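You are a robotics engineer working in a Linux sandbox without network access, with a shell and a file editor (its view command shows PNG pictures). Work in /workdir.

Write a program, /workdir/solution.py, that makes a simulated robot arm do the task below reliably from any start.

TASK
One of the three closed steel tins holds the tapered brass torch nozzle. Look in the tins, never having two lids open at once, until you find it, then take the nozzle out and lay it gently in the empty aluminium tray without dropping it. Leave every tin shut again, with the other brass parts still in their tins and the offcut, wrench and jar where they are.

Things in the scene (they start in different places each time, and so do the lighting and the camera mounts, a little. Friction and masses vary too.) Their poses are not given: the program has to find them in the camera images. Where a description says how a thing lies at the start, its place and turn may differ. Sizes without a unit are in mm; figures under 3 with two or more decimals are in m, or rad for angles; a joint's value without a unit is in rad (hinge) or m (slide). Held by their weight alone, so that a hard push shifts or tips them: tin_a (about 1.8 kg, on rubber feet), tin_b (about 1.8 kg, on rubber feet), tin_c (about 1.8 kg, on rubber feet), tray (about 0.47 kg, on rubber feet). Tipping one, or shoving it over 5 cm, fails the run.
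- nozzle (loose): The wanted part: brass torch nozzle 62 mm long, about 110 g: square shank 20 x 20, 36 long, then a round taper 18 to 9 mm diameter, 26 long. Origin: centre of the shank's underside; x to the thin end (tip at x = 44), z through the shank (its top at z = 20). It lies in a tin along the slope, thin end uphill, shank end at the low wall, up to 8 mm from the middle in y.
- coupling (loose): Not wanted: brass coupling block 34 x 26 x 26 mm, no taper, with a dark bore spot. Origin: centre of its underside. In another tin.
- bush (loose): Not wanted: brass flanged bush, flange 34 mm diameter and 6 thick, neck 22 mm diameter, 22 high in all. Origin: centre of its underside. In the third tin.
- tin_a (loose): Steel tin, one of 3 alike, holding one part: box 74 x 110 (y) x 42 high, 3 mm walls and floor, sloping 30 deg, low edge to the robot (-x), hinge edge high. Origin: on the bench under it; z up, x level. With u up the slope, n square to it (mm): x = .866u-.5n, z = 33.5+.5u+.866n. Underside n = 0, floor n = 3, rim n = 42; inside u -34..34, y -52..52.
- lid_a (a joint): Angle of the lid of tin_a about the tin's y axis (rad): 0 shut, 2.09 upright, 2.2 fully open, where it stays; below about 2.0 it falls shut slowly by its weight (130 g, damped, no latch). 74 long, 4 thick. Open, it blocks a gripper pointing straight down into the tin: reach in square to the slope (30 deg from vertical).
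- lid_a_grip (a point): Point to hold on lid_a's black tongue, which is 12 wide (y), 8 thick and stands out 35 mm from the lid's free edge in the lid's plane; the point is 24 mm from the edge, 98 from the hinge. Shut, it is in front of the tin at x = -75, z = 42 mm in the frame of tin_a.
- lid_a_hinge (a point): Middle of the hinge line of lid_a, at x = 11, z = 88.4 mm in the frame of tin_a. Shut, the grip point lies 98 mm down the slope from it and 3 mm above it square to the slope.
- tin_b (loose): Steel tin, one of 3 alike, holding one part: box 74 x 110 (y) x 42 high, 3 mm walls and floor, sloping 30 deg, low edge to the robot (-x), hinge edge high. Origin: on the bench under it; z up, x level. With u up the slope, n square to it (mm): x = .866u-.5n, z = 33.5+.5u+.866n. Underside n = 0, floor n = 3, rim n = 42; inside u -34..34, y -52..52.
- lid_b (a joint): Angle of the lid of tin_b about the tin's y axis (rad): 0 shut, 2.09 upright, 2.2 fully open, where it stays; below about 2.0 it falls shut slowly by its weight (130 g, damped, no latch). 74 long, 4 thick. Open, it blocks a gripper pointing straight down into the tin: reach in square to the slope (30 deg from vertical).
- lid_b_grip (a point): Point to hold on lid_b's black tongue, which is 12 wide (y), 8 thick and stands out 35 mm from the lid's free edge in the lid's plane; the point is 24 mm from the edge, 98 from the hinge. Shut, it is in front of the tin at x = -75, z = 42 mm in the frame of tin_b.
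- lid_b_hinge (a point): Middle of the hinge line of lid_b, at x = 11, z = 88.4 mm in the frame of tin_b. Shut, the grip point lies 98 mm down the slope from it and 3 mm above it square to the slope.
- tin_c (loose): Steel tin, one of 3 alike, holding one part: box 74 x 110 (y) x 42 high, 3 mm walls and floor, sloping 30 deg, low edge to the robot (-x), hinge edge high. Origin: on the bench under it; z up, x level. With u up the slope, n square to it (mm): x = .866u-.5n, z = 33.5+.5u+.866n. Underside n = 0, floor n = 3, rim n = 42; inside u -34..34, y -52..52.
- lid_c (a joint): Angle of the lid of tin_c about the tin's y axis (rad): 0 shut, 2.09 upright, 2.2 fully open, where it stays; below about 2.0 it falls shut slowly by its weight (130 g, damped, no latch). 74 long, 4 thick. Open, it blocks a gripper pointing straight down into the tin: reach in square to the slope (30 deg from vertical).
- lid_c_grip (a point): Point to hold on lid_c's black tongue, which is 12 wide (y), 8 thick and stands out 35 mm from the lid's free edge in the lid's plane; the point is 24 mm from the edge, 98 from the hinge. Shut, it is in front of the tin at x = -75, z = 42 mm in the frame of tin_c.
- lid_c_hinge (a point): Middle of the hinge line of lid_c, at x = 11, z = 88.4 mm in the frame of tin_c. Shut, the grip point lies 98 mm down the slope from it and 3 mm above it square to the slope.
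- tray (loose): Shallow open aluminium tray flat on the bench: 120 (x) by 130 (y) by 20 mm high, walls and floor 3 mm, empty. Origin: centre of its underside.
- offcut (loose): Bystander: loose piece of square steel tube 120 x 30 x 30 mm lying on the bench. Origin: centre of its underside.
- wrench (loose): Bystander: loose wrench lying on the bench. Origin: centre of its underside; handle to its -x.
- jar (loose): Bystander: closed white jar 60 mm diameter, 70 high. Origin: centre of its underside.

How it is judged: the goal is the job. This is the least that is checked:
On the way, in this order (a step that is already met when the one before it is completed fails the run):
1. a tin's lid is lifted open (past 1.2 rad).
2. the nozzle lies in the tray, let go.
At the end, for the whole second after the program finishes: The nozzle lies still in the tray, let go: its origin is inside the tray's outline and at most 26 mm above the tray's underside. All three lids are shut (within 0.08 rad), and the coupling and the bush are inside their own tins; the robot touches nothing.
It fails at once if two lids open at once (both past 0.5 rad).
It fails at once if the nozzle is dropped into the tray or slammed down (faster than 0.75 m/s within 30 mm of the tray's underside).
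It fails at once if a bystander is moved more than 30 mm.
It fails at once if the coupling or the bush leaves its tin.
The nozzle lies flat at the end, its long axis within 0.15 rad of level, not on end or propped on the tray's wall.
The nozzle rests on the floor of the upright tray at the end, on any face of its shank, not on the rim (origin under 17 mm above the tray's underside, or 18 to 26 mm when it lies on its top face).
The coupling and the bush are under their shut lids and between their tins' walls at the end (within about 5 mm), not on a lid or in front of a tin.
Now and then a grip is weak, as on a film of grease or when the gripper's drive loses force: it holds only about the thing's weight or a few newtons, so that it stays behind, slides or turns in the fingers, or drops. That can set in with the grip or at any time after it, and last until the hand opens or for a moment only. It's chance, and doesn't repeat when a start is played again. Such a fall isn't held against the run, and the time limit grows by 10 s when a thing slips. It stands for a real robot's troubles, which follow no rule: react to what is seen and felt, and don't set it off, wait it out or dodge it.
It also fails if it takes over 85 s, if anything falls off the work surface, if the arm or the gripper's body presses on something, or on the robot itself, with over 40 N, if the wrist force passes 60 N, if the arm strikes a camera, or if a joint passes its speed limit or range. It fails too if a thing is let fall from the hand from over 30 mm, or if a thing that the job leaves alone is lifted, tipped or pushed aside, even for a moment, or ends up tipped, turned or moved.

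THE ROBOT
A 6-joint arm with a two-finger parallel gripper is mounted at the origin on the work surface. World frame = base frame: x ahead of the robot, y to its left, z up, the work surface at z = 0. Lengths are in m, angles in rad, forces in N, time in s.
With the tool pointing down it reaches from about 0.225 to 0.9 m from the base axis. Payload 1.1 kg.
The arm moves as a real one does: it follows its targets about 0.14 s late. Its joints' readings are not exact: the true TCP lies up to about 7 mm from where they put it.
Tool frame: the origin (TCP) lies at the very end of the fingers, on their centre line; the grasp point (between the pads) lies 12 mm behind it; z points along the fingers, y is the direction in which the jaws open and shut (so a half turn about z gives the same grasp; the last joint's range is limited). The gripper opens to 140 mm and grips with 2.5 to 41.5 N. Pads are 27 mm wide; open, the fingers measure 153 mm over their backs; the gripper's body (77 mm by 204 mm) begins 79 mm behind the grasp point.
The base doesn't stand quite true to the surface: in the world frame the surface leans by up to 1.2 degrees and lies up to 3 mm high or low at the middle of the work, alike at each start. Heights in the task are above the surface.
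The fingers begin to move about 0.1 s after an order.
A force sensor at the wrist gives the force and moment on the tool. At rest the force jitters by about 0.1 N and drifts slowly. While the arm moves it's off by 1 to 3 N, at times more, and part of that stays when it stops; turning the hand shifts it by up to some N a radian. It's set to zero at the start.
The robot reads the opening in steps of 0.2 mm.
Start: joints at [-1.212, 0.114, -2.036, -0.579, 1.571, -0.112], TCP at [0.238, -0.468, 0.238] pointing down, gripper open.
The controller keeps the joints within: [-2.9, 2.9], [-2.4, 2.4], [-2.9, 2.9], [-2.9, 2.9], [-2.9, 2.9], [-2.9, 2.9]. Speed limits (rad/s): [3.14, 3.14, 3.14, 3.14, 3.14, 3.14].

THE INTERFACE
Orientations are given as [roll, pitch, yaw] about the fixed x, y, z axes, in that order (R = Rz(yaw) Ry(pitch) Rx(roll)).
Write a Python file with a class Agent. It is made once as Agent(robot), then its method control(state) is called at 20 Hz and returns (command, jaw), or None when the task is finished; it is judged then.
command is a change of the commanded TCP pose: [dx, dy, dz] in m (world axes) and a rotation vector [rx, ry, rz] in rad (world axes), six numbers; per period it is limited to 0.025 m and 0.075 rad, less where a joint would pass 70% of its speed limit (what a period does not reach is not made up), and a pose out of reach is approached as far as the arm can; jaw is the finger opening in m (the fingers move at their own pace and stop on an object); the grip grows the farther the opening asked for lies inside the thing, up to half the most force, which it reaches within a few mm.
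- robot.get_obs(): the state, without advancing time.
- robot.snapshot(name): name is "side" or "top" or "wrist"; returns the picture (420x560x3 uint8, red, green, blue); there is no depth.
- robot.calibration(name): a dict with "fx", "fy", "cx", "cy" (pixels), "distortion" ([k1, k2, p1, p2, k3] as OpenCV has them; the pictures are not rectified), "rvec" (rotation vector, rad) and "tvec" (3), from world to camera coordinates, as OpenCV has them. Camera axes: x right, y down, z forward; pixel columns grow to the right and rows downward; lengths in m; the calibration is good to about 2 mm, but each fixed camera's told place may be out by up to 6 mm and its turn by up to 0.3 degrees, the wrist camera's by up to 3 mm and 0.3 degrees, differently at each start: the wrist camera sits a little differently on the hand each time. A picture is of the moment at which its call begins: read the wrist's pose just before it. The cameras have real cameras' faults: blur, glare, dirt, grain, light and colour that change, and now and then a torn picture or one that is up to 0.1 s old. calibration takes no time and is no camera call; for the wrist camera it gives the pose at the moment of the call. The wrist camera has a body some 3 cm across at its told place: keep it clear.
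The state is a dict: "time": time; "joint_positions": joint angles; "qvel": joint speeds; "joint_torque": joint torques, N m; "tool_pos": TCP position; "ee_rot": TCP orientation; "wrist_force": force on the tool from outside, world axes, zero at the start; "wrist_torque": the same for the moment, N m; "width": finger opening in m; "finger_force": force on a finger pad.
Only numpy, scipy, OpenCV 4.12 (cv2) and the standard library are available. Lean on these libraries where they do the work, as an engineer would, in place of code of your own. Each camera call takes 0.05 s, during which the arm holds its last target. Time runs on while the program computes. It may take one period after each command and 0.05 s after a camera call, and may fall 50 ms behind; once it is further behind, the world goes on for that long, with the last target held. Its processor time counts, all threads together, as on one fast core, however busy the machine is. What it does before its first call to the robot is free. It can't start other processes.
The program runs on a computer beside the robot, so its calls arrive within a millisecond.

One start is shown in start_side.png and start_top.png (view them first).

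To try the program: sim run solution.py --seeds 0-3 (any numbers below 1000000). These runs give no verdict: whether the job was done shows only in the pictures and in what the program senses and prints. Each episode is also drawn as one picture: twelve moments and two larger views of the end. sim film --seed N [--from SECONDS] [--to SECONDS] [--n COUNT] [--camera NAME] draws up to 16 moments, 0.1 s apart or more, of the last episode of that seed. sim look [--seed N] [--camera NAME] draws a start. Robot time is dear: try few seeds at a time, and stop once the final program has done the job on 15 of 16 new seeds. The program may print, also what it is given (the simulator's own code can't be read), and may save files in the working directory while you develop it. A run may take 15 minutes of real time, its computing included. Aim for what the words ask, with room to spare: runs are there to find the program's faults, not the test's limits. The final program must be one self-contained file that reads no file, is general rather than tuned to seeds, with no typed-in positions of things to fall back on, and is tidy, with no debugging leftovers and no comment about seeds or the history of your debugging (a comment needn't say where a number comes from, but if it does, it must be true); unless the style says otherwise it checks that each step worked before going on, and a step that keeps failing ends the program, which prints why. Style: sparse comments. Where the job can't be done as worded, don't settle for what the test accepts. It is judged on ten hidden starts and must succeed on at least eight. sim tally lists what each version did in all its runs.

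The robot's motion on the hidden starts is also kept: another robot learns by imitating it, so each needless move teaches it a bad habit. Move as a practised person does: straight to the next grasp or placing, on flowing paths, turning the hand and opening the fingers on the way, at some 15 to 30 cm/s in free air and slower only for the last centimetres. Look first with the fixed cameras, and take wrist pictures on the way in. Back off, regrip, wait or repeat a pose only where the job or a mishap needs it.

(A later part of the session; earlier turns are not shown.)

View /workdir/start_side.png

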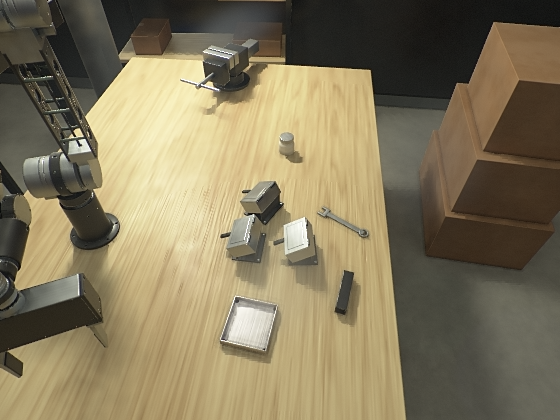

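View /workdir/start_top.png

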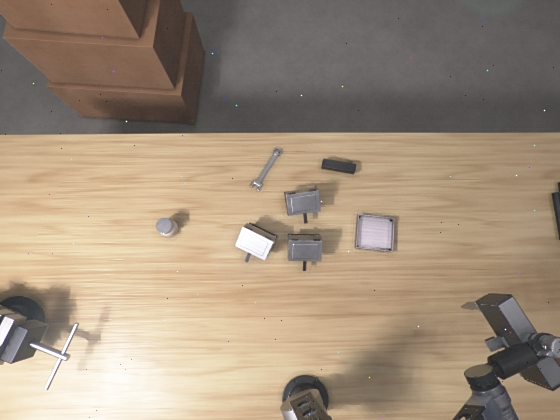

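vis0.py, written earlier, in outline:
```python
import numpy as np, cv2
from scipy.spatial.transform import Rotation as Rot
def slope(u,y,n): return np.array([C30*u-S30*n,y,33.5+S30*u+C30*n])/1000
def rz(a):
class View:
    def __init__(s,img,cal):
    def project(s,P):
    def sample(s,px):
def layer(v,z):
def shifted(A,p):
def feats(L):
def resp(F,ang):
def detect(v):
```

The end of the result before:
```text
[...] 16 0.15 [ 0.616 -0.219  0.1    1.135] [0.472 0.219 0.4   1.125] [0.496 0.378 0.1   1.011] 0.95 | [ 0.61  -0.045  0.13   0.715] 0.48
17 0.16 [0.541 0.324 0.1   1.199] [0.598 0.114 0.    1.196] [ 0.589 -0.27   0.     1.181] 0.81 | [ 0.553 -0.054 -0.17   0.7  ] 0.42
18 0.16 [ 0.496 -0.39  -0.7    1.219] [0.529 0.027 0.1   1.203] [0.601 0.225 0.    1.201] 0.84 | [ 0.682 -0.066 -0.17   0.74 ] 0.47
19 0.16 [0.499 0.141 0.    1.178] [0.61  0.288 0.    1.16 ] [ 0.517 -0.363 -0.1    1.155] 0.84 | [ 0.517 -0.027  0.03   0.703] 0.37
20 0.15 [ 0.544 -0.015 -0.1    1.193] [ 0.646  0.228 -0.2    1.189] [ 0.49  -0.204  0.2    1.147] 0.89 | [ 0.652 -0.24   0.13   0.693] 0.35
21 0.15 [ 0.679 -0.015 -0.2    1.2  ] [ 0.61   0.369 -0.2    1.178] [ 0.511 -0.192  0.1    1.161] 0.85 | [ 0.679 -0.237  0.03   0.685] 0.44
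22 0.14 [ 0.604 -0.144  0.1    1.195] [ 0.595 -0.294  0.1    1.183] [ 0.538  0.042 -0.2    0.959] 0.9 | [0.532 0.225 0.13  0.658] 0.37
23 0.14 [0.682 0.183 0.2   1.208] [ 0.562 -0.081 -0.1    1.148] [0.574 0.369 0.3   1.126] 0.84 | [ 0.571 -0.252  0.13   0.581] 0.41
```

```bash
cd /workdir; cat > probe1_body.py <<'E'
import pickle
def hand(yaw,tilt): return Rot.from_euler('ZYX',[yaw,-tilt,np.pi])
class Agent:
    def __init__(s,r):
        s.r=r;s.o=r.get_obs();s.p=s.o['tool_pos'].copy();s.R=Rot.from_euler('xyz',s.o['ee_rot']);s.jaw=.14
        s.D={'shots':[],'log':[]};s.g=s.run()
    def control(s,o):
        s.o=o
        s.D['log'].append((o,s.p.copy(),s.R.as_rotvec(),s.jaw))
        try: p,R=next(s.g)
        except StopIteration:
            n='%06d'%(abs(s.r.calibration('top')['tvec'][0])*1e7%1e6)
            pickle.dump(s.D,open(f'/workdir/d/r{n}.pkl','wb'));print('ID',n);return None
        c=np.r_[p-s.p,(R*s.R.inv()).as_rotvec()];s.p,s.R=p,R
        return c,s.jaw
    def go(s,p,R,v=.25):
        p0,R0=s.p,s.R;w=(R*R0.inv()).as_rotvec()
        n=int(max(np.linalg.norm(p-p0)/v,np.linalg.norm(w)/.8)*1.57*20)+4
        for i in range(1,n+1):
            k=.5-.5*np.cos(np.pi*i/n);yield p0+k*(p-p0),Rot.from_rotvec(w*k)*R0
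    def wait(s,n):
        for _ in range(n): yield s.p,s.R
    def shot(s,tag,name='wrist'):
        cal=s.r.calibration(name);o=s.r.get_obs();im=s.r.snapshot(name)
        s.D['shots'].append((tag,im,cal,o));return View(im,cal)
    def run(s):
        tins,tray=detect(s.shot('top','top'));s.shot('start');s.D['tins']=tins
        s.jaw=.045
        for k,t in enumerate(sorted(tins[:3].tolist(),key=lambda t:t[1])):
            R=hand(t[2],.26);G=np.r_[t[:2],0]+rz(t[2])@slope(-61,0,45);z=R.as_matrix()[:,2]
            for d in (.15,.09,.04):
                yield from s.go(G-z*d,R);yield from s.wait(5);s.shot((k,t,d))
            yield from s.go(G-z*.15,R)
E
cat > ren.py <<'E'
import re,os,sys
t=open('/workdir/out.txt').read()
for blk in re.split(r'(?m)^(?=seed \d+:)',t):
    m=re.match(r'seed (\d+):.*?ID (\d+)',blk,re.S)
    if m: os.rename(f'/workdir/d/r{m[2]}.pkl',f'/workdir/d/{sys.argv[1]}_{int(m[1])}.pkl')
E
sed '/^if __name__/,$d' vis0.py | cat - probe1_body.py > probe1.py; sim run probe1.py --seeds 1-4 > out.txt; cat out.txt; python3 ren.py p1
python3 - <<'E'
import pickle,cv2,numpy as np
ims=[]
for s in (1,2,3,4):
    D=pickle.load(open(f'/workdir/d/p1_{s}.pkl','rb'))
    k=2+3*(s%3)
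    ims.append(np.hstack([x[1][...,::-1] for x in D['shots'][k:k+3]]))
cv2.imwrite('/workdir/pics/a.png',np.vstack(ims))
E
```

View /workdir/pics/a.png

```text
seed 1: ran (15.49 s, 0.14 s of it while the program computed)
  peaks (forces smoothed over 0.04 s; joint_speed as a share of its limit): {'wrist_N': 0.83, 'joint_speed': 0.3}
  printed:
    ID 367554
seed 2: ran (15.43 s, 0.13 s of it while the program computed)
  peaks (forces smoothed over 0.04 s; joint_speed as a share of its limit): {'wrist_N': 0.82, 'joint_speed': 0.22}
  printed:
    ID 176161
seed 3: ran (16.11 s, 0.11 s of it while the program computed)
  peaks (forces smoothed over 0.04 s; joint_speed as a share of its limit): {'wrist_N': 0.81, 'joint_speed': 0.23}
  printed:
    ID 621451
seed 4: ran (16.47 s, 0.12 s of it while the program computed)
  peaks (forces smoothed over 0.04 s; joint_speed as a share of its limit): {'wrist_N': 0.82, 'joint_speed': 0.22}
  printed:
    ID 853814
seed 1 drawn, picture: /workdir/pics/film_40_1.png
seed 2 drawn, picture: /workdir/pics/film_40_2.png
seed 3 drawn, picture: /workdir/pics/film_40_3.png
seed 4 drawn, picture: /workdir/pics/film_40_4.png
4 run
```

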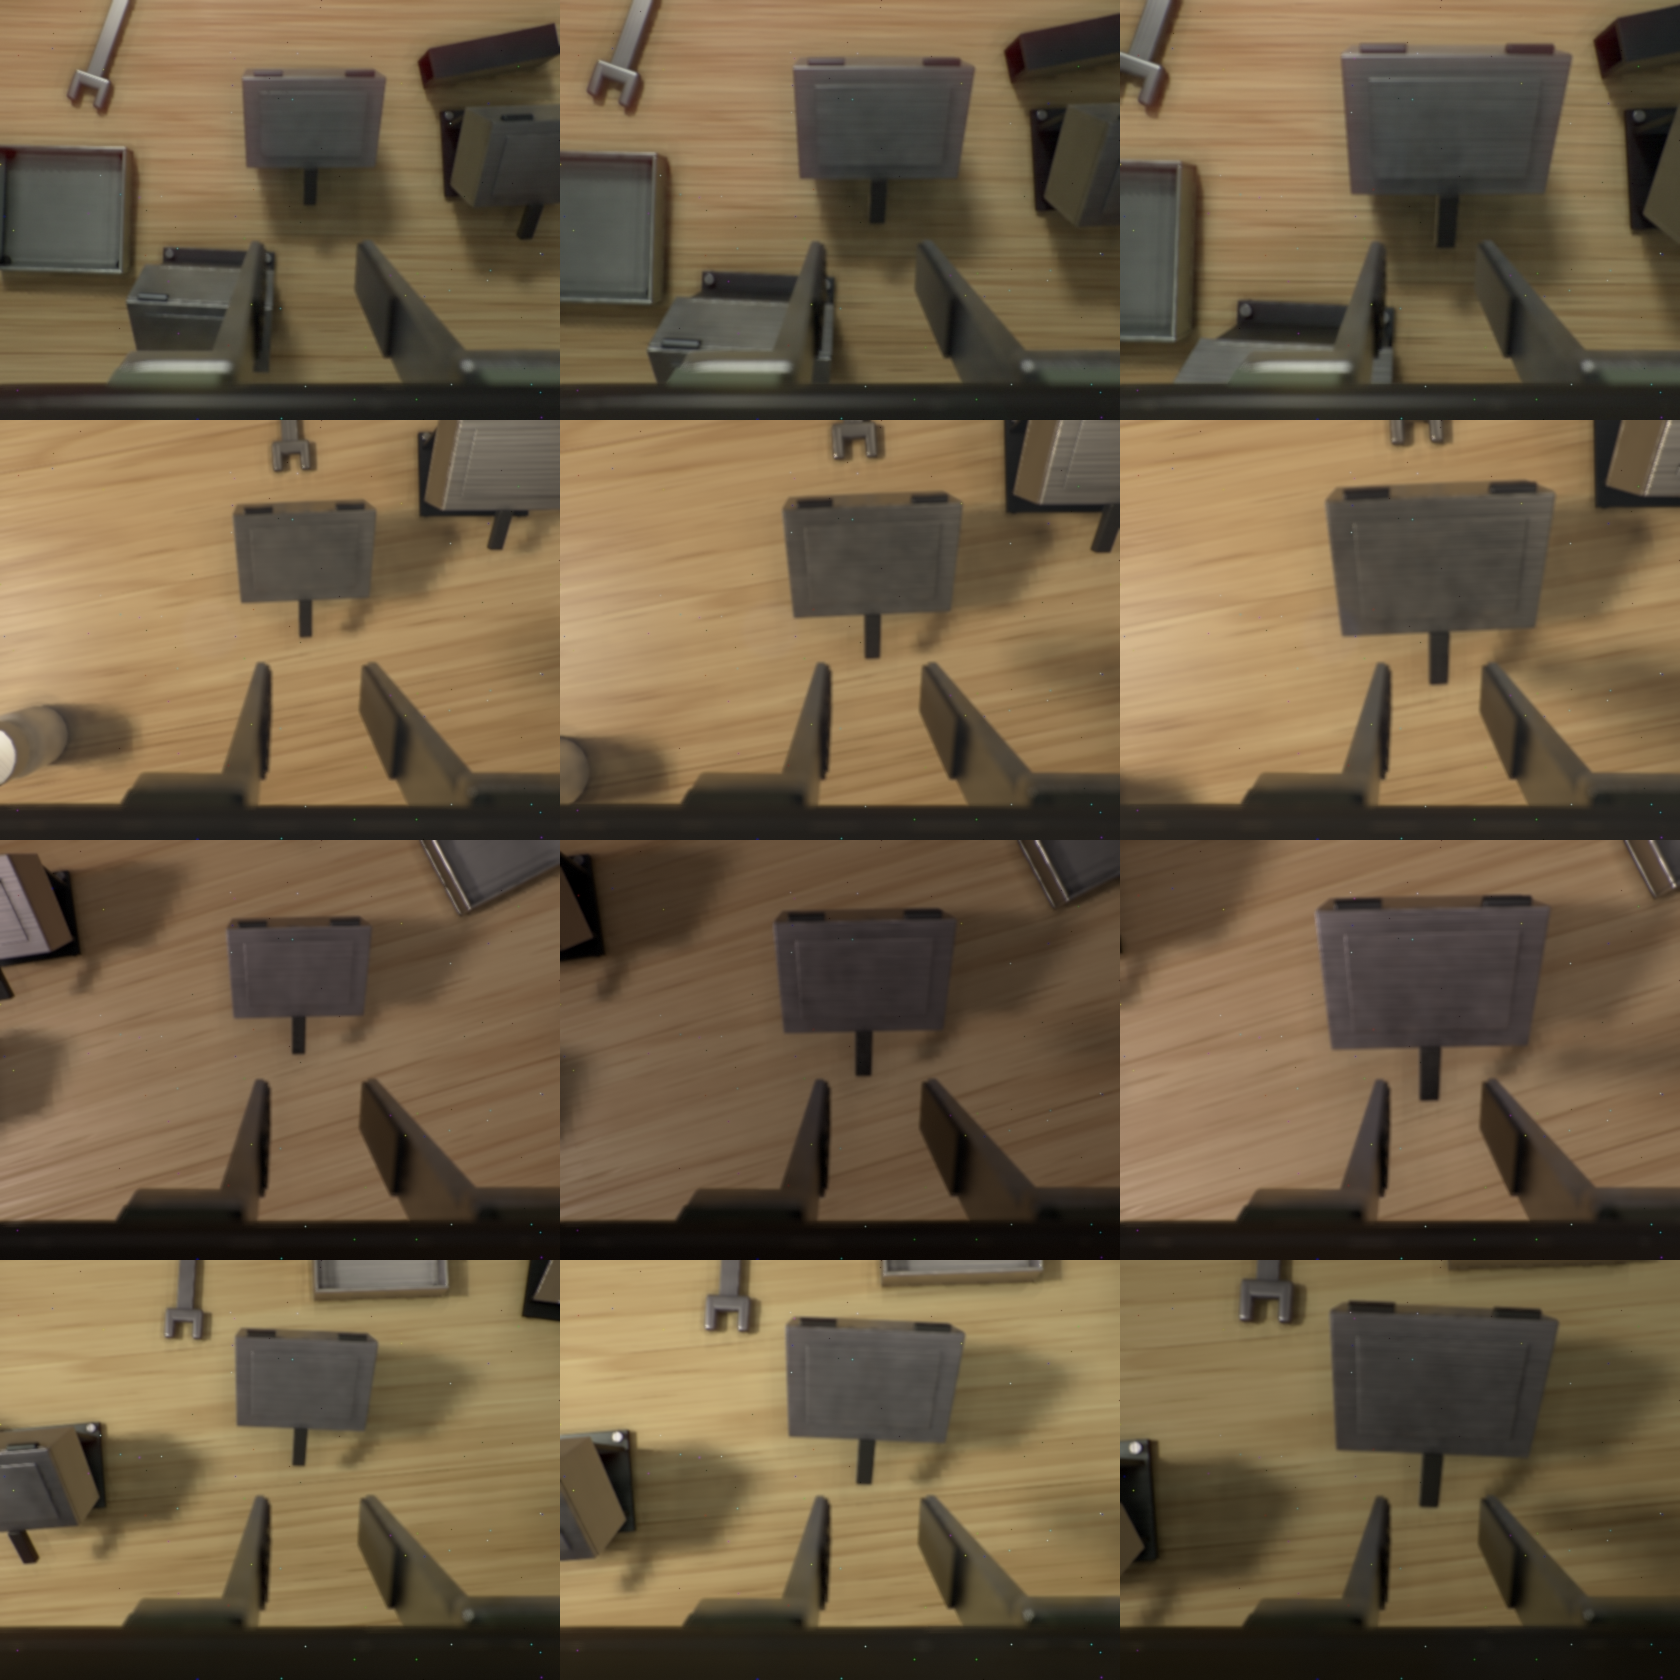

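```bash
cd /workdir; cat > vis1.py <<'E'
from vis0 import *
import itertools
from scipy.ndimage import gaussian_filter1d
def outline(*segs):
    P,T=[],[]
    for a,b,n in segs:
        a,b=np.asarray(a,float),np.asarray(b,float)
        P+=[a+(b-a)*k for k in (np.arange(n)+.5)/n];T+=[(b-a)/np.linalg.norm(b-a)]*n
    return np.array(P),np.array(T)
S=slope
LID=outline((S(-35,55,46),S(35,55,46),14),(S(-35,-55,46),S(35,-55,46),14),(S(-37,10,46),S(-37,53,46),8),(S(-37,-10,46),S(-37,-53,46),8),
 (S(-40,6,49),S(-70,6,49),8),(S(-40,-6,49),S(-70,-6,49),8),(S(-72,-4,49),S(-72,4,49),4))
def place(pose,P): return P@rz(pose[3]).T+pose[:3]
def profiles(v,pose,model,half):
    P,T=model
    px=v.project(place(pose,P));t=v.project(place(pose,P+1e-3*T))-px
    t/=np.linalg.norm(t,axis=1,keepdims=True);n=t[:,::-1]*[1,-1]
    J=np.stack([((v.project(place(pose+d,P))-px)*n).sum(1) for d in np.eye(4)*1e-4],1)/1e-4
    k=np.arange(-half,half+1)
    L=sum(v.sample(px[:,None]+k[:,None]*n[:,None]+j*t[:,None]) for j in (-2,-1,0,1,2))/5
    g=gaussian_filter1d(L,1.,axis=1,order=1)
    e=np.hypot(g.mean(2),1.5*(g[...,0]-g[...,2]))
    return e,J,px,n
def fit(v,model,pose,reach):
    pose=np.array(pose,float);reach=np.array(reach,float)
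    for level in range(3):
        half=(36,14,6)[level]
        e,J,px,n=profiles(v,pose,model,half)
        rows=np.arange(len(e))
        if level<2:
            s=e/(e+.03)
            s=gaussian_filter1d(s,(2.,1.)[level],axis=1)
            G=GRID*reach*(1,.3)[level]
            idx=np.clip(np.rint(G@J.T).astype(int)+half,0,2*half)
            pose+=G[s[rows,idx].sum(1).argmax()]
        else:
            d=np.zeros(4);k=np.arange(-half,half+1)
            for sig in (2.5,2,1.5,1.5,1.2,1.2):
                i=np.clip((e*np.exp(-.5*((k-(J@d)[:,None])/sig)**2)).argmax(1),1,2*half-1)
                for _ in range(2):
                    i=np.clip(i+(e[rows,i+1]>e[rows,i]).astype(int)-(e[rows,i-1]>e[rows,i]),1,2*half-1)
                a,b,c=e[rows,i-1],e[rows,i],e[rows,i+1]
                off=k[i]+np.clip(.5*(a-c)/np.minimum(a-2*b+c,-1e-6),-1,1)
                w=b/(b+.03)/(1+((off-J@d)/(.5*sig))**2)
                d=np.linalg.solve((J.T*w)@J+np.diag(1/reach**2),(J.T*w)@off)
            pose+=d;r=off-J@d
    return pose,np.mean((abs(r)<1)&(b>.012)),r
GRID=np.array(list(itertools.product(np.linspace(-1,1,9),np.linspace(-1,1,9),np.linspace(-1,1,5),np.linspace(-1,1,7))))
if __name__=='__main__':
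    import pickle,time
    np.set_printoptions(precision=1,suppress=True,linewidth=200)
    ims=[]
    for s in (1,2,3,4):
        D=pickle.load(open(f'd/p1_{s}.pkl','rb'))
        for (k,t,d),im,cal,o in D['shots'][2:]:
            t0=time.process_time();v=View(im,cal);p0=np.array([t[0],t[1],0,t[2]])
            p,q,r=fit(v,LID,p0,[.018,.018,.014,.14])
            print(s,k,d,p0[:2]*1000,(p-p0)*1000,'%.2f %.3f'%(q,time.process_time()-t0),np.array([x.mean() for x in np.split(r,[14,28,44,52,60])]))
            if d==.04:
                b=cv2.resize(im[...,::-1],None,fx=2,fy=2,interpolation=cv2.INTER_CUBIC)
                for x in v.project(place(p,np.vstack([LID[0],[S(37,y,46) for y in range(-55,56,10)]]))): cv2.circle(b,tuple(np.rint(x*2+.5).astype(int).tolist()),1,(0,255,0),-1)
                ims.append(b[50:560,360:940])
    cv2.imwrite('pics/a.png',np.vstack([np.hstack(ims[i:i+3]) for i in (0,3)]))
E
python3 vis1.py
```

View /workdir/pics/a.png

```text
1 0 0.15 [ 652. -189.] [  1.8 -14.4   0.6 -56.7] 0.95 0.048 [ 0.  -0.1 -0.1  0.9 -0.8 -0.9]
1 0 0.09 [ 652. -189.] [  1.6 -14.6   1.4 -53.9] 0.75 0.046 [ 0.  -0.1 -0.2  1.3 -0.9 -1.5]
1 0 0.04 [ 652. -189.] [ 10.7 -14.3   7.  -52.2] 0.61 0.020 [-0.1 -0.1  0.5  1.  -1.2  0.1]
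1 1 0.15 [679.   0.] [  5.6 -10.6  -1.1   6.3] 0.97 0.015 [ 0.  -0.  -0.   0.8 -0.8 -0.5]
1 1 0.09 [679.   0.] [  5.6 -10.9  -0.1   6.7] 0.81 0.015 [ 0.  -0.   0.   1.1 -0.9 -1. ]
1 1 0.04 [679.   0.] [  5.4 -11.2   0.2   5. ] 0.84 0.022 [ 0.  -0.1  0.1  2.1 -0.9 -0.6]
1 2 0.15 [508.  87.] [  4.3 -10.1  -0.6 -46.7] 1.00 0.016 [ 0.  -0.  -0.   0.6 -0.4 -0.6]
1 2 0.09 [508.  87.] [  4.2 -10.5   0.3 -47.3] 0.91 0.016 [ 0.  -0.1  0.   1.1 -0.5 -0.7]
1 2 0.04 [508.  87.] [  4.1 -10.8   0.9 -47.5] 0.86 0.013 [ 0.  -0.   0.   2.  -0.5 -0.7]
2 0 0.15 [ 550. -192.] [ -7.5  -3.4   1.7 -29.8] 0.98 0.022 [ 0.1 -0.  -0.   0.8 -0.9 -0.8]
2 0 0.09 [ 550. -192.] [ -7.7  -3.7   1.7 -30.2] 0.77 0.017 [ 0.3 -0.  -0.1  0.9 -1.1 -1.1]
2 0 0.04 [ 550. -192.] [ -7.6  -3.7   2.1 -28.7] 0.72 0.014 [ 0.  -0.  -0.   1.1 -1.5 -1.3]
2 1 0.15 [682.   0.] [-6.1 -5.6 -0.6 13.9] 0.88 0.016 [ 0.1 -0.   0.2  0.4 -1.4 -0.7]
2 1 0.09 [682.   0.] [-6.2 -5.7 -0.  11.5] 0.88 0.010 [ 0.1 -0.   0.3  0.7 -1.3 -0.9]
2 1 0.04 [682.   0.] [-23.9  -2.5 -10.    1.8] 0.53 0.010 [ 0.3  0.1 -0.3  1.2  1.  -0.1]
2 2 0.15 [637. 186.] [-5.3 -2.9 -1.8 44.2] 0.89 0.016 [ 0.  -0.  -0.1  0.8 -1.1 -0.3]
2 2 0.09 [637. 186.] [-5.4 -3.  -1.  44.5] 0.84 0.014 [ 0.  -0.  -0.   0.9 -1.2 -0.3]
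2 2 0.04 [637. 186.] [-5.5 -3.1 -0.5 44.7] 0.75 0.015 [ 0.  -0.  -0.   1.2 -1.4 -0.4]
3 0 0.15 [ 562. -111.] [-1.7  1.7  2.8 24.7] 0.98 0.015 [ 0.1 -0.  -0.   0.8 -0.9 -0.6]
3 0 0.09 [ 562. -111.] [-1.9  1.4  3.4 24.9] 0.91 0.016 [ 0.1 -0.  -0.   0.9 -1.  -0.8]
3 0 0.04 [ 562. -111.] [-2.   1.   3.5 23.6] 0.78 0.010 [ 0.2 -0.  -0.1  1.2 -1.1 -0.8]
3 1 0.15 [685. 138.] [ 0.6  1.2  1.8 51.6] 0.98 0.016 [ 0.1 -0.  -0.1  0.9 -0.8 -0.5]
3 1 0.09 [685. 138.] [ 0.7  0.7  2.2 54.1] 0.88 0.016 [ 0.1 -0.  -0.1  0.8 -1.2 -0.5]
3 1 0.04 [685. 138.] [ 0.7  0.4  2.4 54.3] 0.81 0.014 [ 0.1 -0.  -0.1  0.9 -1.2 -0.4]
3 2 0.15 [553. 291.] [  1.4  -0.3   1.8 -11.5] 0.81 0.021 [ 0.2 -0.1  0.   1.4 -0.6 -1.3]
3 2 0.09 [553. 291.] [ 1.7 -0.7  2.4 -9.6] 0.75 0.016 [ 0.3 -0.1  0.1  1.6 -0.9 -1.3]
3 2 0.04 [553. 291.] [  1.8  -1.    2.8 -11.2] 0.73 0.015 [ 0.2 -0.1  0.2  2.2 -0.7 -1.5]
4 0 0.15 [ 643. -195.] [  4.3 -11.9  -0.4 -41.2] 0.88 0.015 [ 0.1 -0.  -0.1  0.9 -1.2 -0.8]
4 0 0.09 [ 643. -195.] [  4.6 -12.2   0.6 -42.1] 0.70 0.014 [ 0.  -0.  -0.   1.1 -1.2 -1.1]
4 0 0.04 [ 643. -195.] [  4.  -12.3   0.3 -43.4] 0.67 0.015 [ 0.1 -0.1 -0.   1.6 -1.2 -1.2]
4 1 0.15 [568.  96.] [  5.   -5.2  -2.2 -42.6] 0.97 0.014 [ 0.  -0.1 -0.1  1.  -0.7 -0.3]
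4 1 0.09 [568.  96.] [  4.9  -5.5  -1.3 -41.6] 0.92 0.014 [ 0.  -0.1 -0.   1.  -0.9 -0.4]
4 1 0.04 [568.  96.] [  4.9  -5.8  -1.  -40.1] 0.77 0.010 [ 0.  -0.1  0.   1.2 -1.  -0.4]
4 2 0.15 [505. 354.] [  4.2  -3.9  -2.3 -26.1] 0.81 0.015 [ 0.5 -0.1 -0.3  1.4 -0.4 -0.8]
4 2 0.09 [505. 354.] [  4.4  -4.2  -1.6 -24. ] 0.80 0.016 [ 0.4 -0.  -0.3  1.6 -0.6 -0.8]
4 2 0.04 [505. 354.] [  4.6  -4.4  -1.1 -25.1] 0.78 0.016 [ 0.4 -0.1 -0.2  2.3 -0.5 -0.6]
```

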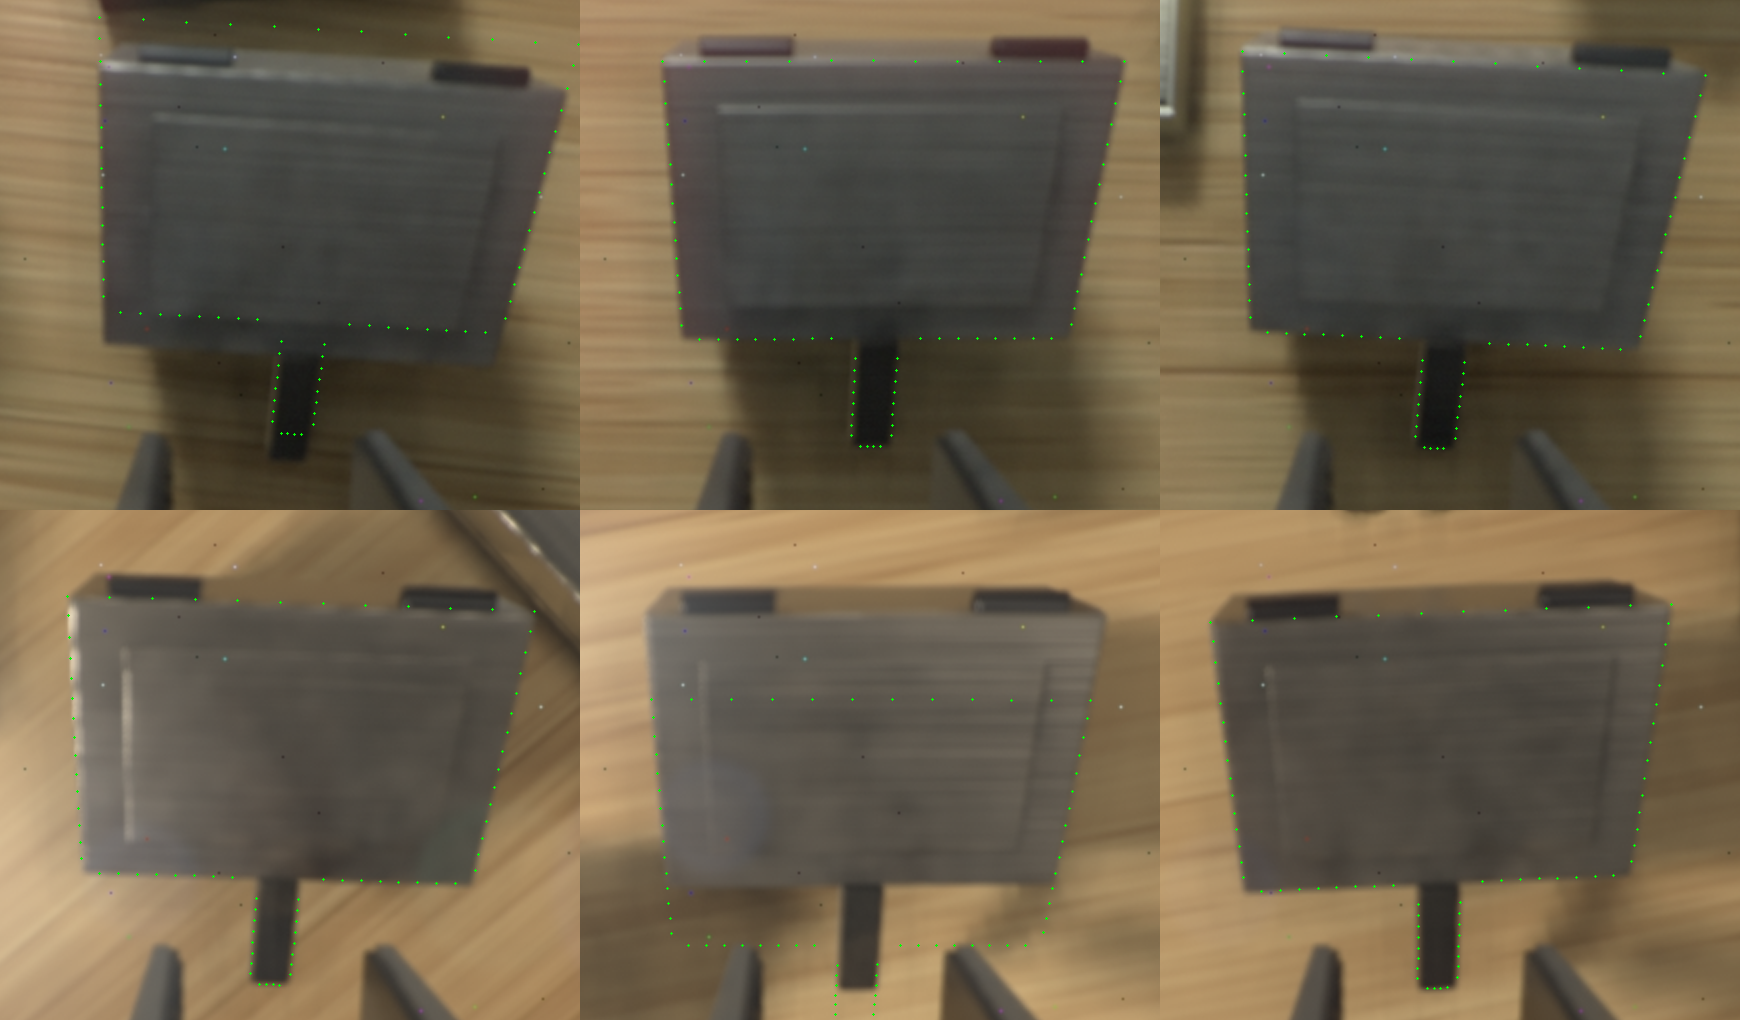

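```bash
cd /workdir; cat > t.py <<'E'
from vis1 import *
import pickle
np.set_printoptions(precision=1,suppress=True,linewidth=200)
ims=[]
for s in range(24):
    D=pickle.load(open(f'd/start{s:02d}.pkl','rb'));g=D['wrist'][0].astype(np.float32).mean(2);ims.append(g/g[100:230,200:400].mean())
a=np.mean(ims,0)
o=D['obs'];Rt=Rot.from_euler('xyz',o['ee_rot']).as_matrix()
v=View(D['wrist'][0],D['wrist_cal'])
b=cv2.cvtColor(cv2.resize(np.clip(a*200,0,255).astype(np.uint8),None,fx=3,fy=3,interpolation=cv2.INTER_CUBIC),8)
for sy in(-1,1):
  for x in (-13.5,13.5):
    for z in range(0,-50,-5):
        p=v.project(o['tool_pos']+Rt@np.array([x,sy*69.8,z])/1000)
        cv2.circle(b,tuple(np.rint(p*3+1).astype(int).tolist()),2,(0,255,0),-1)
cv2.imwrite('pics/a.png',b[600:])
E
python3 t.py
```

View /workdir/pics/a.png

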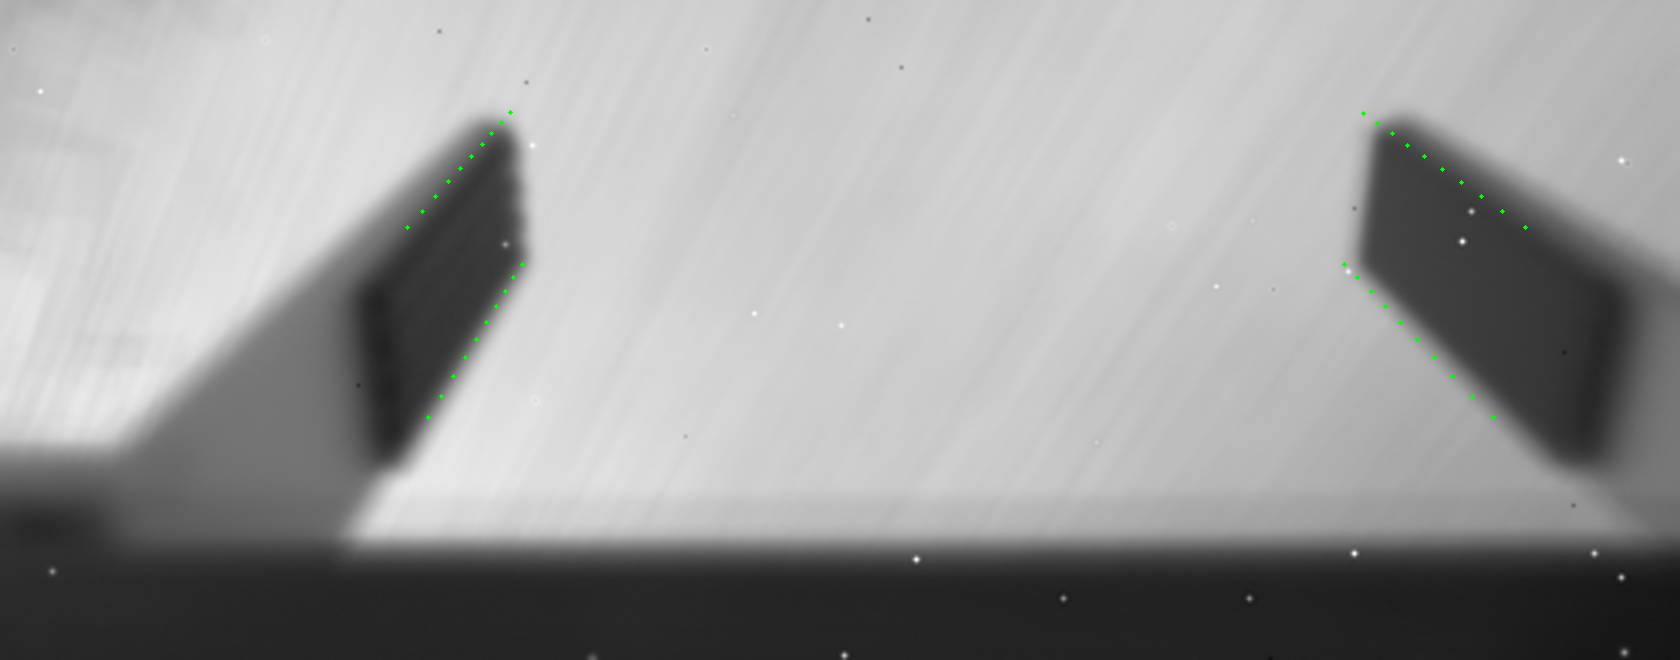

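```bash
cd /workdir; python3 - <<'E'
s=open('vis1.py').read()
s=s.replace("""    L=sum(v.sample(px[:,None]+k[:,None]*n[:,None]+j*t[:,None]) for j in (-2,-1,0,1,2))/5
    g=gaussian_filter1d(L,1.,axis=1,order=1)
""","""    L=sum(cv2.remap(v.img,(px[:,None]+k[:,None]*n[:,None]+j*t[:,None]).astype(np.float32),None,1,borderMode=1).astype(np.float32) for j in (-2,-1,0,1,2))/5+12
    g=gaussian_filter1d(L,1.2,axis=1,order=1)/gaussian_filter1d(L,6,axis=1)
""").replace("(S(-72,-4,49),S(-72,4,49),4))","(S(-72,-4,49),S(-72,4,49),6),(S(37,-50,46),S(37,50,46),8))").replace("[14,28,44,52,60]","[14,28,44,52,60,66]").replace("(36,14,6)","(36,14,8)")
open('vis1.py','w').write(s)
E
python3 vis1.py | head -18
cat > t.py <<'E'
from vis1 import *
import pickle
np.set_printoptions(precision=1,suppress=True,linewidth=200)
def pads(w):
    segs=[]
    for y in (-w/2,w/2):
        segs+=[((-.010,y,-.001),(.009,y,-.001),10),((-.0125,y,-.004),(-.0125,y,-.05),10)]
    return outline(*segs)
def f(im,cal,o):
    v=View(im,cal);Rt=Rot.from_euler('xyz',o['ee_rot']).as_matrix()
    v.t=v.t+v.R@o['tool_pos'];v.R=v.R@Rt
    p,q,r=fit(v,pads(o['width']),[0,0,0,0],[.004,.004,.004,.001])
    return p*1000,q,r.reshape(4,-1).mean(1)
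A=[]
for s in range(24):
    D=pickle.load(open(f'd/start{s:02d}.pkl','rb'));x=f(D['wrist'][0],D['wrist_cal'],D['obs']);print(s,*x);A.append(x[0])
print(np.mean(A,0),np.std(A,0))
for s in (1,2,3,4):
    D=pickle.load(open(f'd/p1_{s}.pkl','rb'))
    for i in (1,2,5,8): print(s,i,*f(*D['shots'][i][1:]))
E
python3 t.py
```

```text
1 0 0.15 [ 652. -189.] [  1.9 -14.3   1.3 -56.6] 0.89 0.049 [ 0.  -0.1 -0.   0.7 -0.6 -0.6  0.1]
1 0 0.09 [ 652. -189.] [  1.8 -14.5   2.1 -54.4] 0.76 0.044 [-0.  -0.  -0.1  1.1 -0.7 -1.1  0.6]
1 0 0.04 [ 652. -189.] [  1.6 -14.8   2.1 -57.1] 0.73 0.026 [-0.  -0.1  0.1  1.9 -0.7 -1.1  0.2]
1 1 0.15 [679.   0.] [  5.6 -10.5  -0.4   6.4] 0.93 0.034 [ 0.  -0.   0.   0.6 -0.6 -0.3  0.3]
1 1 0.09 [679.   0.] [  5.8 -10.9   0.7   6. ] 0.92 0.025 [-0.   0.   0.1  1.  -0.7 -0.4 -0.6]
1 1 0.04 [679.   0.] [  5.4 -11.2   0.7   5.2] 0.82 0.033 [ 0.  -0.1  0.2  1.8 -0.7 -0.4  0.6]
1 2 0.15 [508.  87.] [  4.2 -10.1   0.2 -46.4] 0.91 0.033 [ 0.  -0.  -0.   0.3 -0.2 -0.3  0.1]
1 2 0.09 [508.  87.] [  4.3 -10.4   0.9 -46.5] 0.85 0.025 [ 0.  -0.   0.   0.8 -0.4 -0.5  0.2]
1 2 0.04 [508.  87.] [  4.2 -10.7   1.4 -47.8] 0.78 0.033 [ 0.  -0.   0.1  1.8 -0.3 -0.4 -0.2]
2 0 0.15 [ 550. -192.] [ -7.6  -3.5   1.4 -30.8] 0.99 0.035 [ 0.3 -0.1 -0.   0.6 -0.6 -0.7  0.1]
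2 0 0.09 [ 550. -192.] [ -7.7  -3.6   1.6 -32.1] 0.99 0.035 [ 0.3 -0.1  0.   0.8 -0.7 -0.9  0.1]
2 0 0.04 [ 550. -192.] [ -7.8  -3.7   1.7 -31.3] 0.85 0.035 [ 0.3 -0.1  0.1  0.8 -1.  -1.2  0.2]
2 1 0.15 [682.   0.] [-6.  -5.6 -0.2 10.5] 1.00 0.026 [ 0.1 -0.   0.2  0.4 -0.8 -0.4 -0.1]
2 1 0.09 [682.   0.] [-6.1 -5.7  0.2  9.3] 1.00 0.030 [ 0.  -0.   0.2  0.6 -0.7 -0.6 -0.1]
2 1 0.04 [682.   0.] [-6.2 -5.9  0.4  8. ] 1.00 0.024 [ 0.1 -0.1  0.4  0.7 -0.6 -0.4 -0. ]
2 2 0.15 [637. 186.] [-5.5 -2.7 -1.3 44.9] 1.00 0.034 [ 0.  -0.  -0.   0.5 -0.8 -0.1 -0. ]
2 2 0.09 [637. 186.] [-5.5 -2.9 -0.6 45. ] 1.00 0.025 [ 0.  -0.  -0.   0.6 -0.8 -0.1 -0.1]
2 2 0.04 [637. 186.] [-5.6 -3.  -0.4 45.1] 0.96 0.025 [ 0.1 -0.1  0.   0.8 -1.  -0.3  0.1]
0 [-1.3  1.9 -0.8  0.5] 1.0 [0.2 0.1 0.1 0.1]
1 [-0.9 -1.  -0.7 -1.3] 1.0 [0.  0.1 0.  0. ]
2 [-2.1  1.5 -0.1 -0.2] 1.0 [-0.5 -0.5 -0.2 -0.3]
3 [ 0.5  1.1 -1.5  0.6] 1.0 [0.1 0.1 0.  0.1]
4 [ 1.   1.1  2.1 -1.3] 1.0 [0. 0. 0. 0.]
5 [2.4 1.7 0.8 0.8] 1.0 [-0.5 -0.4 -0.2 -0.2]
6 [ 0.2  2.  -2.3 -0.1] 1.0 [0.1 0.1 0.  0. ]
7 [ 0.2  0.4 -1.   0.3] 1.0 [0.1 0.1 0.  0. ]
8 [-0.6 -0.  -1.2 -0.2] 0.975 [-0.7 -0.6 -0.2 -0.3]
9 [ 0.2  2.3 -1.2 -1.1] 1.0 [-0.3 -0.2 -0.1 -0.1]
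10 [-1.4 -0.9  1.3 -0.1] 0.975 [0.1 0.2 0.  0.1]
11 [-2.   2.   0.3 -0.2] 1.0 [-0.5 -0.4 -0.2 -0.2]
12 [ 1.1  0.6 -2.2 -0.2] 1.0 [-0.1 -0.1 -0.  -0. ]
13 [ 0.2  2.6 -1.7  1.1] 1.0 [-0.4 -0.3 -0.1 -0.2]
14 [-0.9  1.7 -0.7  0.7] 1.0 [0. 0. 0. 0.]
15 [ 0.6 -1.8 -2.2  0.6] 1.0 [0.1 0.1 0.  0. ]
16 [-1.4  0.7 -1.9  1. ] 1.0 [-0.3 -0.3 -0.1 -0.1]
17 [ 1.9  0.6 -2.4  1.6] 0.975 [-0.4 -0.2 -0.1 -0.2]
18 [-1.6  1.4 -2.5 -0.6] 1.0 [-0.4 -0.4 -0.1 -0.2]
19 [-0.6 -0.6 -0.4  1.3] 1.0 [-0.3 -0.2 -0.1 -0.1]
20 [ 0.4  1.2 -1.3  1.2] 1.0 [0.1 0.  0.  0. ]
21 [ 1.2  1.2 -1.3 -1. ] 1.0 [-0.4 -0.3 -0.1 -0.2]
22 [-0.6  1.6  0.8  0.4] 1.0 [ 0. -0. -0.  0.]
23 [-0.5  1.4 -2.8  1.6] 1.0 [-0.3 -0.3 -0.1 -0.1]
[-0.2  0.9 -1.   0.2] [1.2 1.1 1.3 0.9]
1 1 [-0.9 -1.  -0.7 -1.3] 1.0 [0.  0.1 0.  0. ]
1 2 [-1.9 -0.5  1.3 -1.3] 1.0 [-0.1 -0.1  0.  -0. ]
1 5 [-1.7 -0.5  1.2 -1.3] 0.975 [-0.4 -0.2 -0.  -0. ]
1 8 [-1.9 -0.5  1.5 -1.3] 1.0 [-0.2 -0.1  0.  -0. ]
2 1 [-2.1  1.5 -0.1 -0.2] 1.0 [-0.5 -0.5 -0.2 -0.3]
2 2 [-3.2  2.   1.9 -0.2] 1.0 [-0.2 -0.2 -0.  -0. ]
2 5 [-3.1  2.   1.9 -0.3] 1.0 [-0.2 -0.1 -0.  -0. ]
2 8 [-3.2  2.   1.9 -0.3] 1.0 [-0.2 -0.1 -0.  -0. ]
3 1 [ 0.5  1.1 -1.5  0.6] 1.0 [0.1 0.1 0.  0.1]
3 2 [-0.3  1.5  0.3 -1. ] 1.0 [-0. -0. -0. -0.]
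3 5 [-0.4  1.6  0.6 -1.2] 1.0 [-0.3 -0.2  0.  -0. ]
3 8 [-0.4  1.5  0.5 -1.3] 1.0 [-0.1 -0.   0.  -0. ]
4 1 [ 0.9  1.1  2.1 -1.3] 1.0 [ 0.1 -0.   0.   0. ]
4 2 [ 0.1  1.5  4.  -1.3] 1.0 [ 0.  0.  0. -0.]
4 5 [ 0.   1.5  4.1 -1.3] 1.0 [-0. -0.  0. -0.]
4 8 [-0.   1.5  4.1 -1.3] 1.0 [-0.1 -0.1  0.  -0. ]
```

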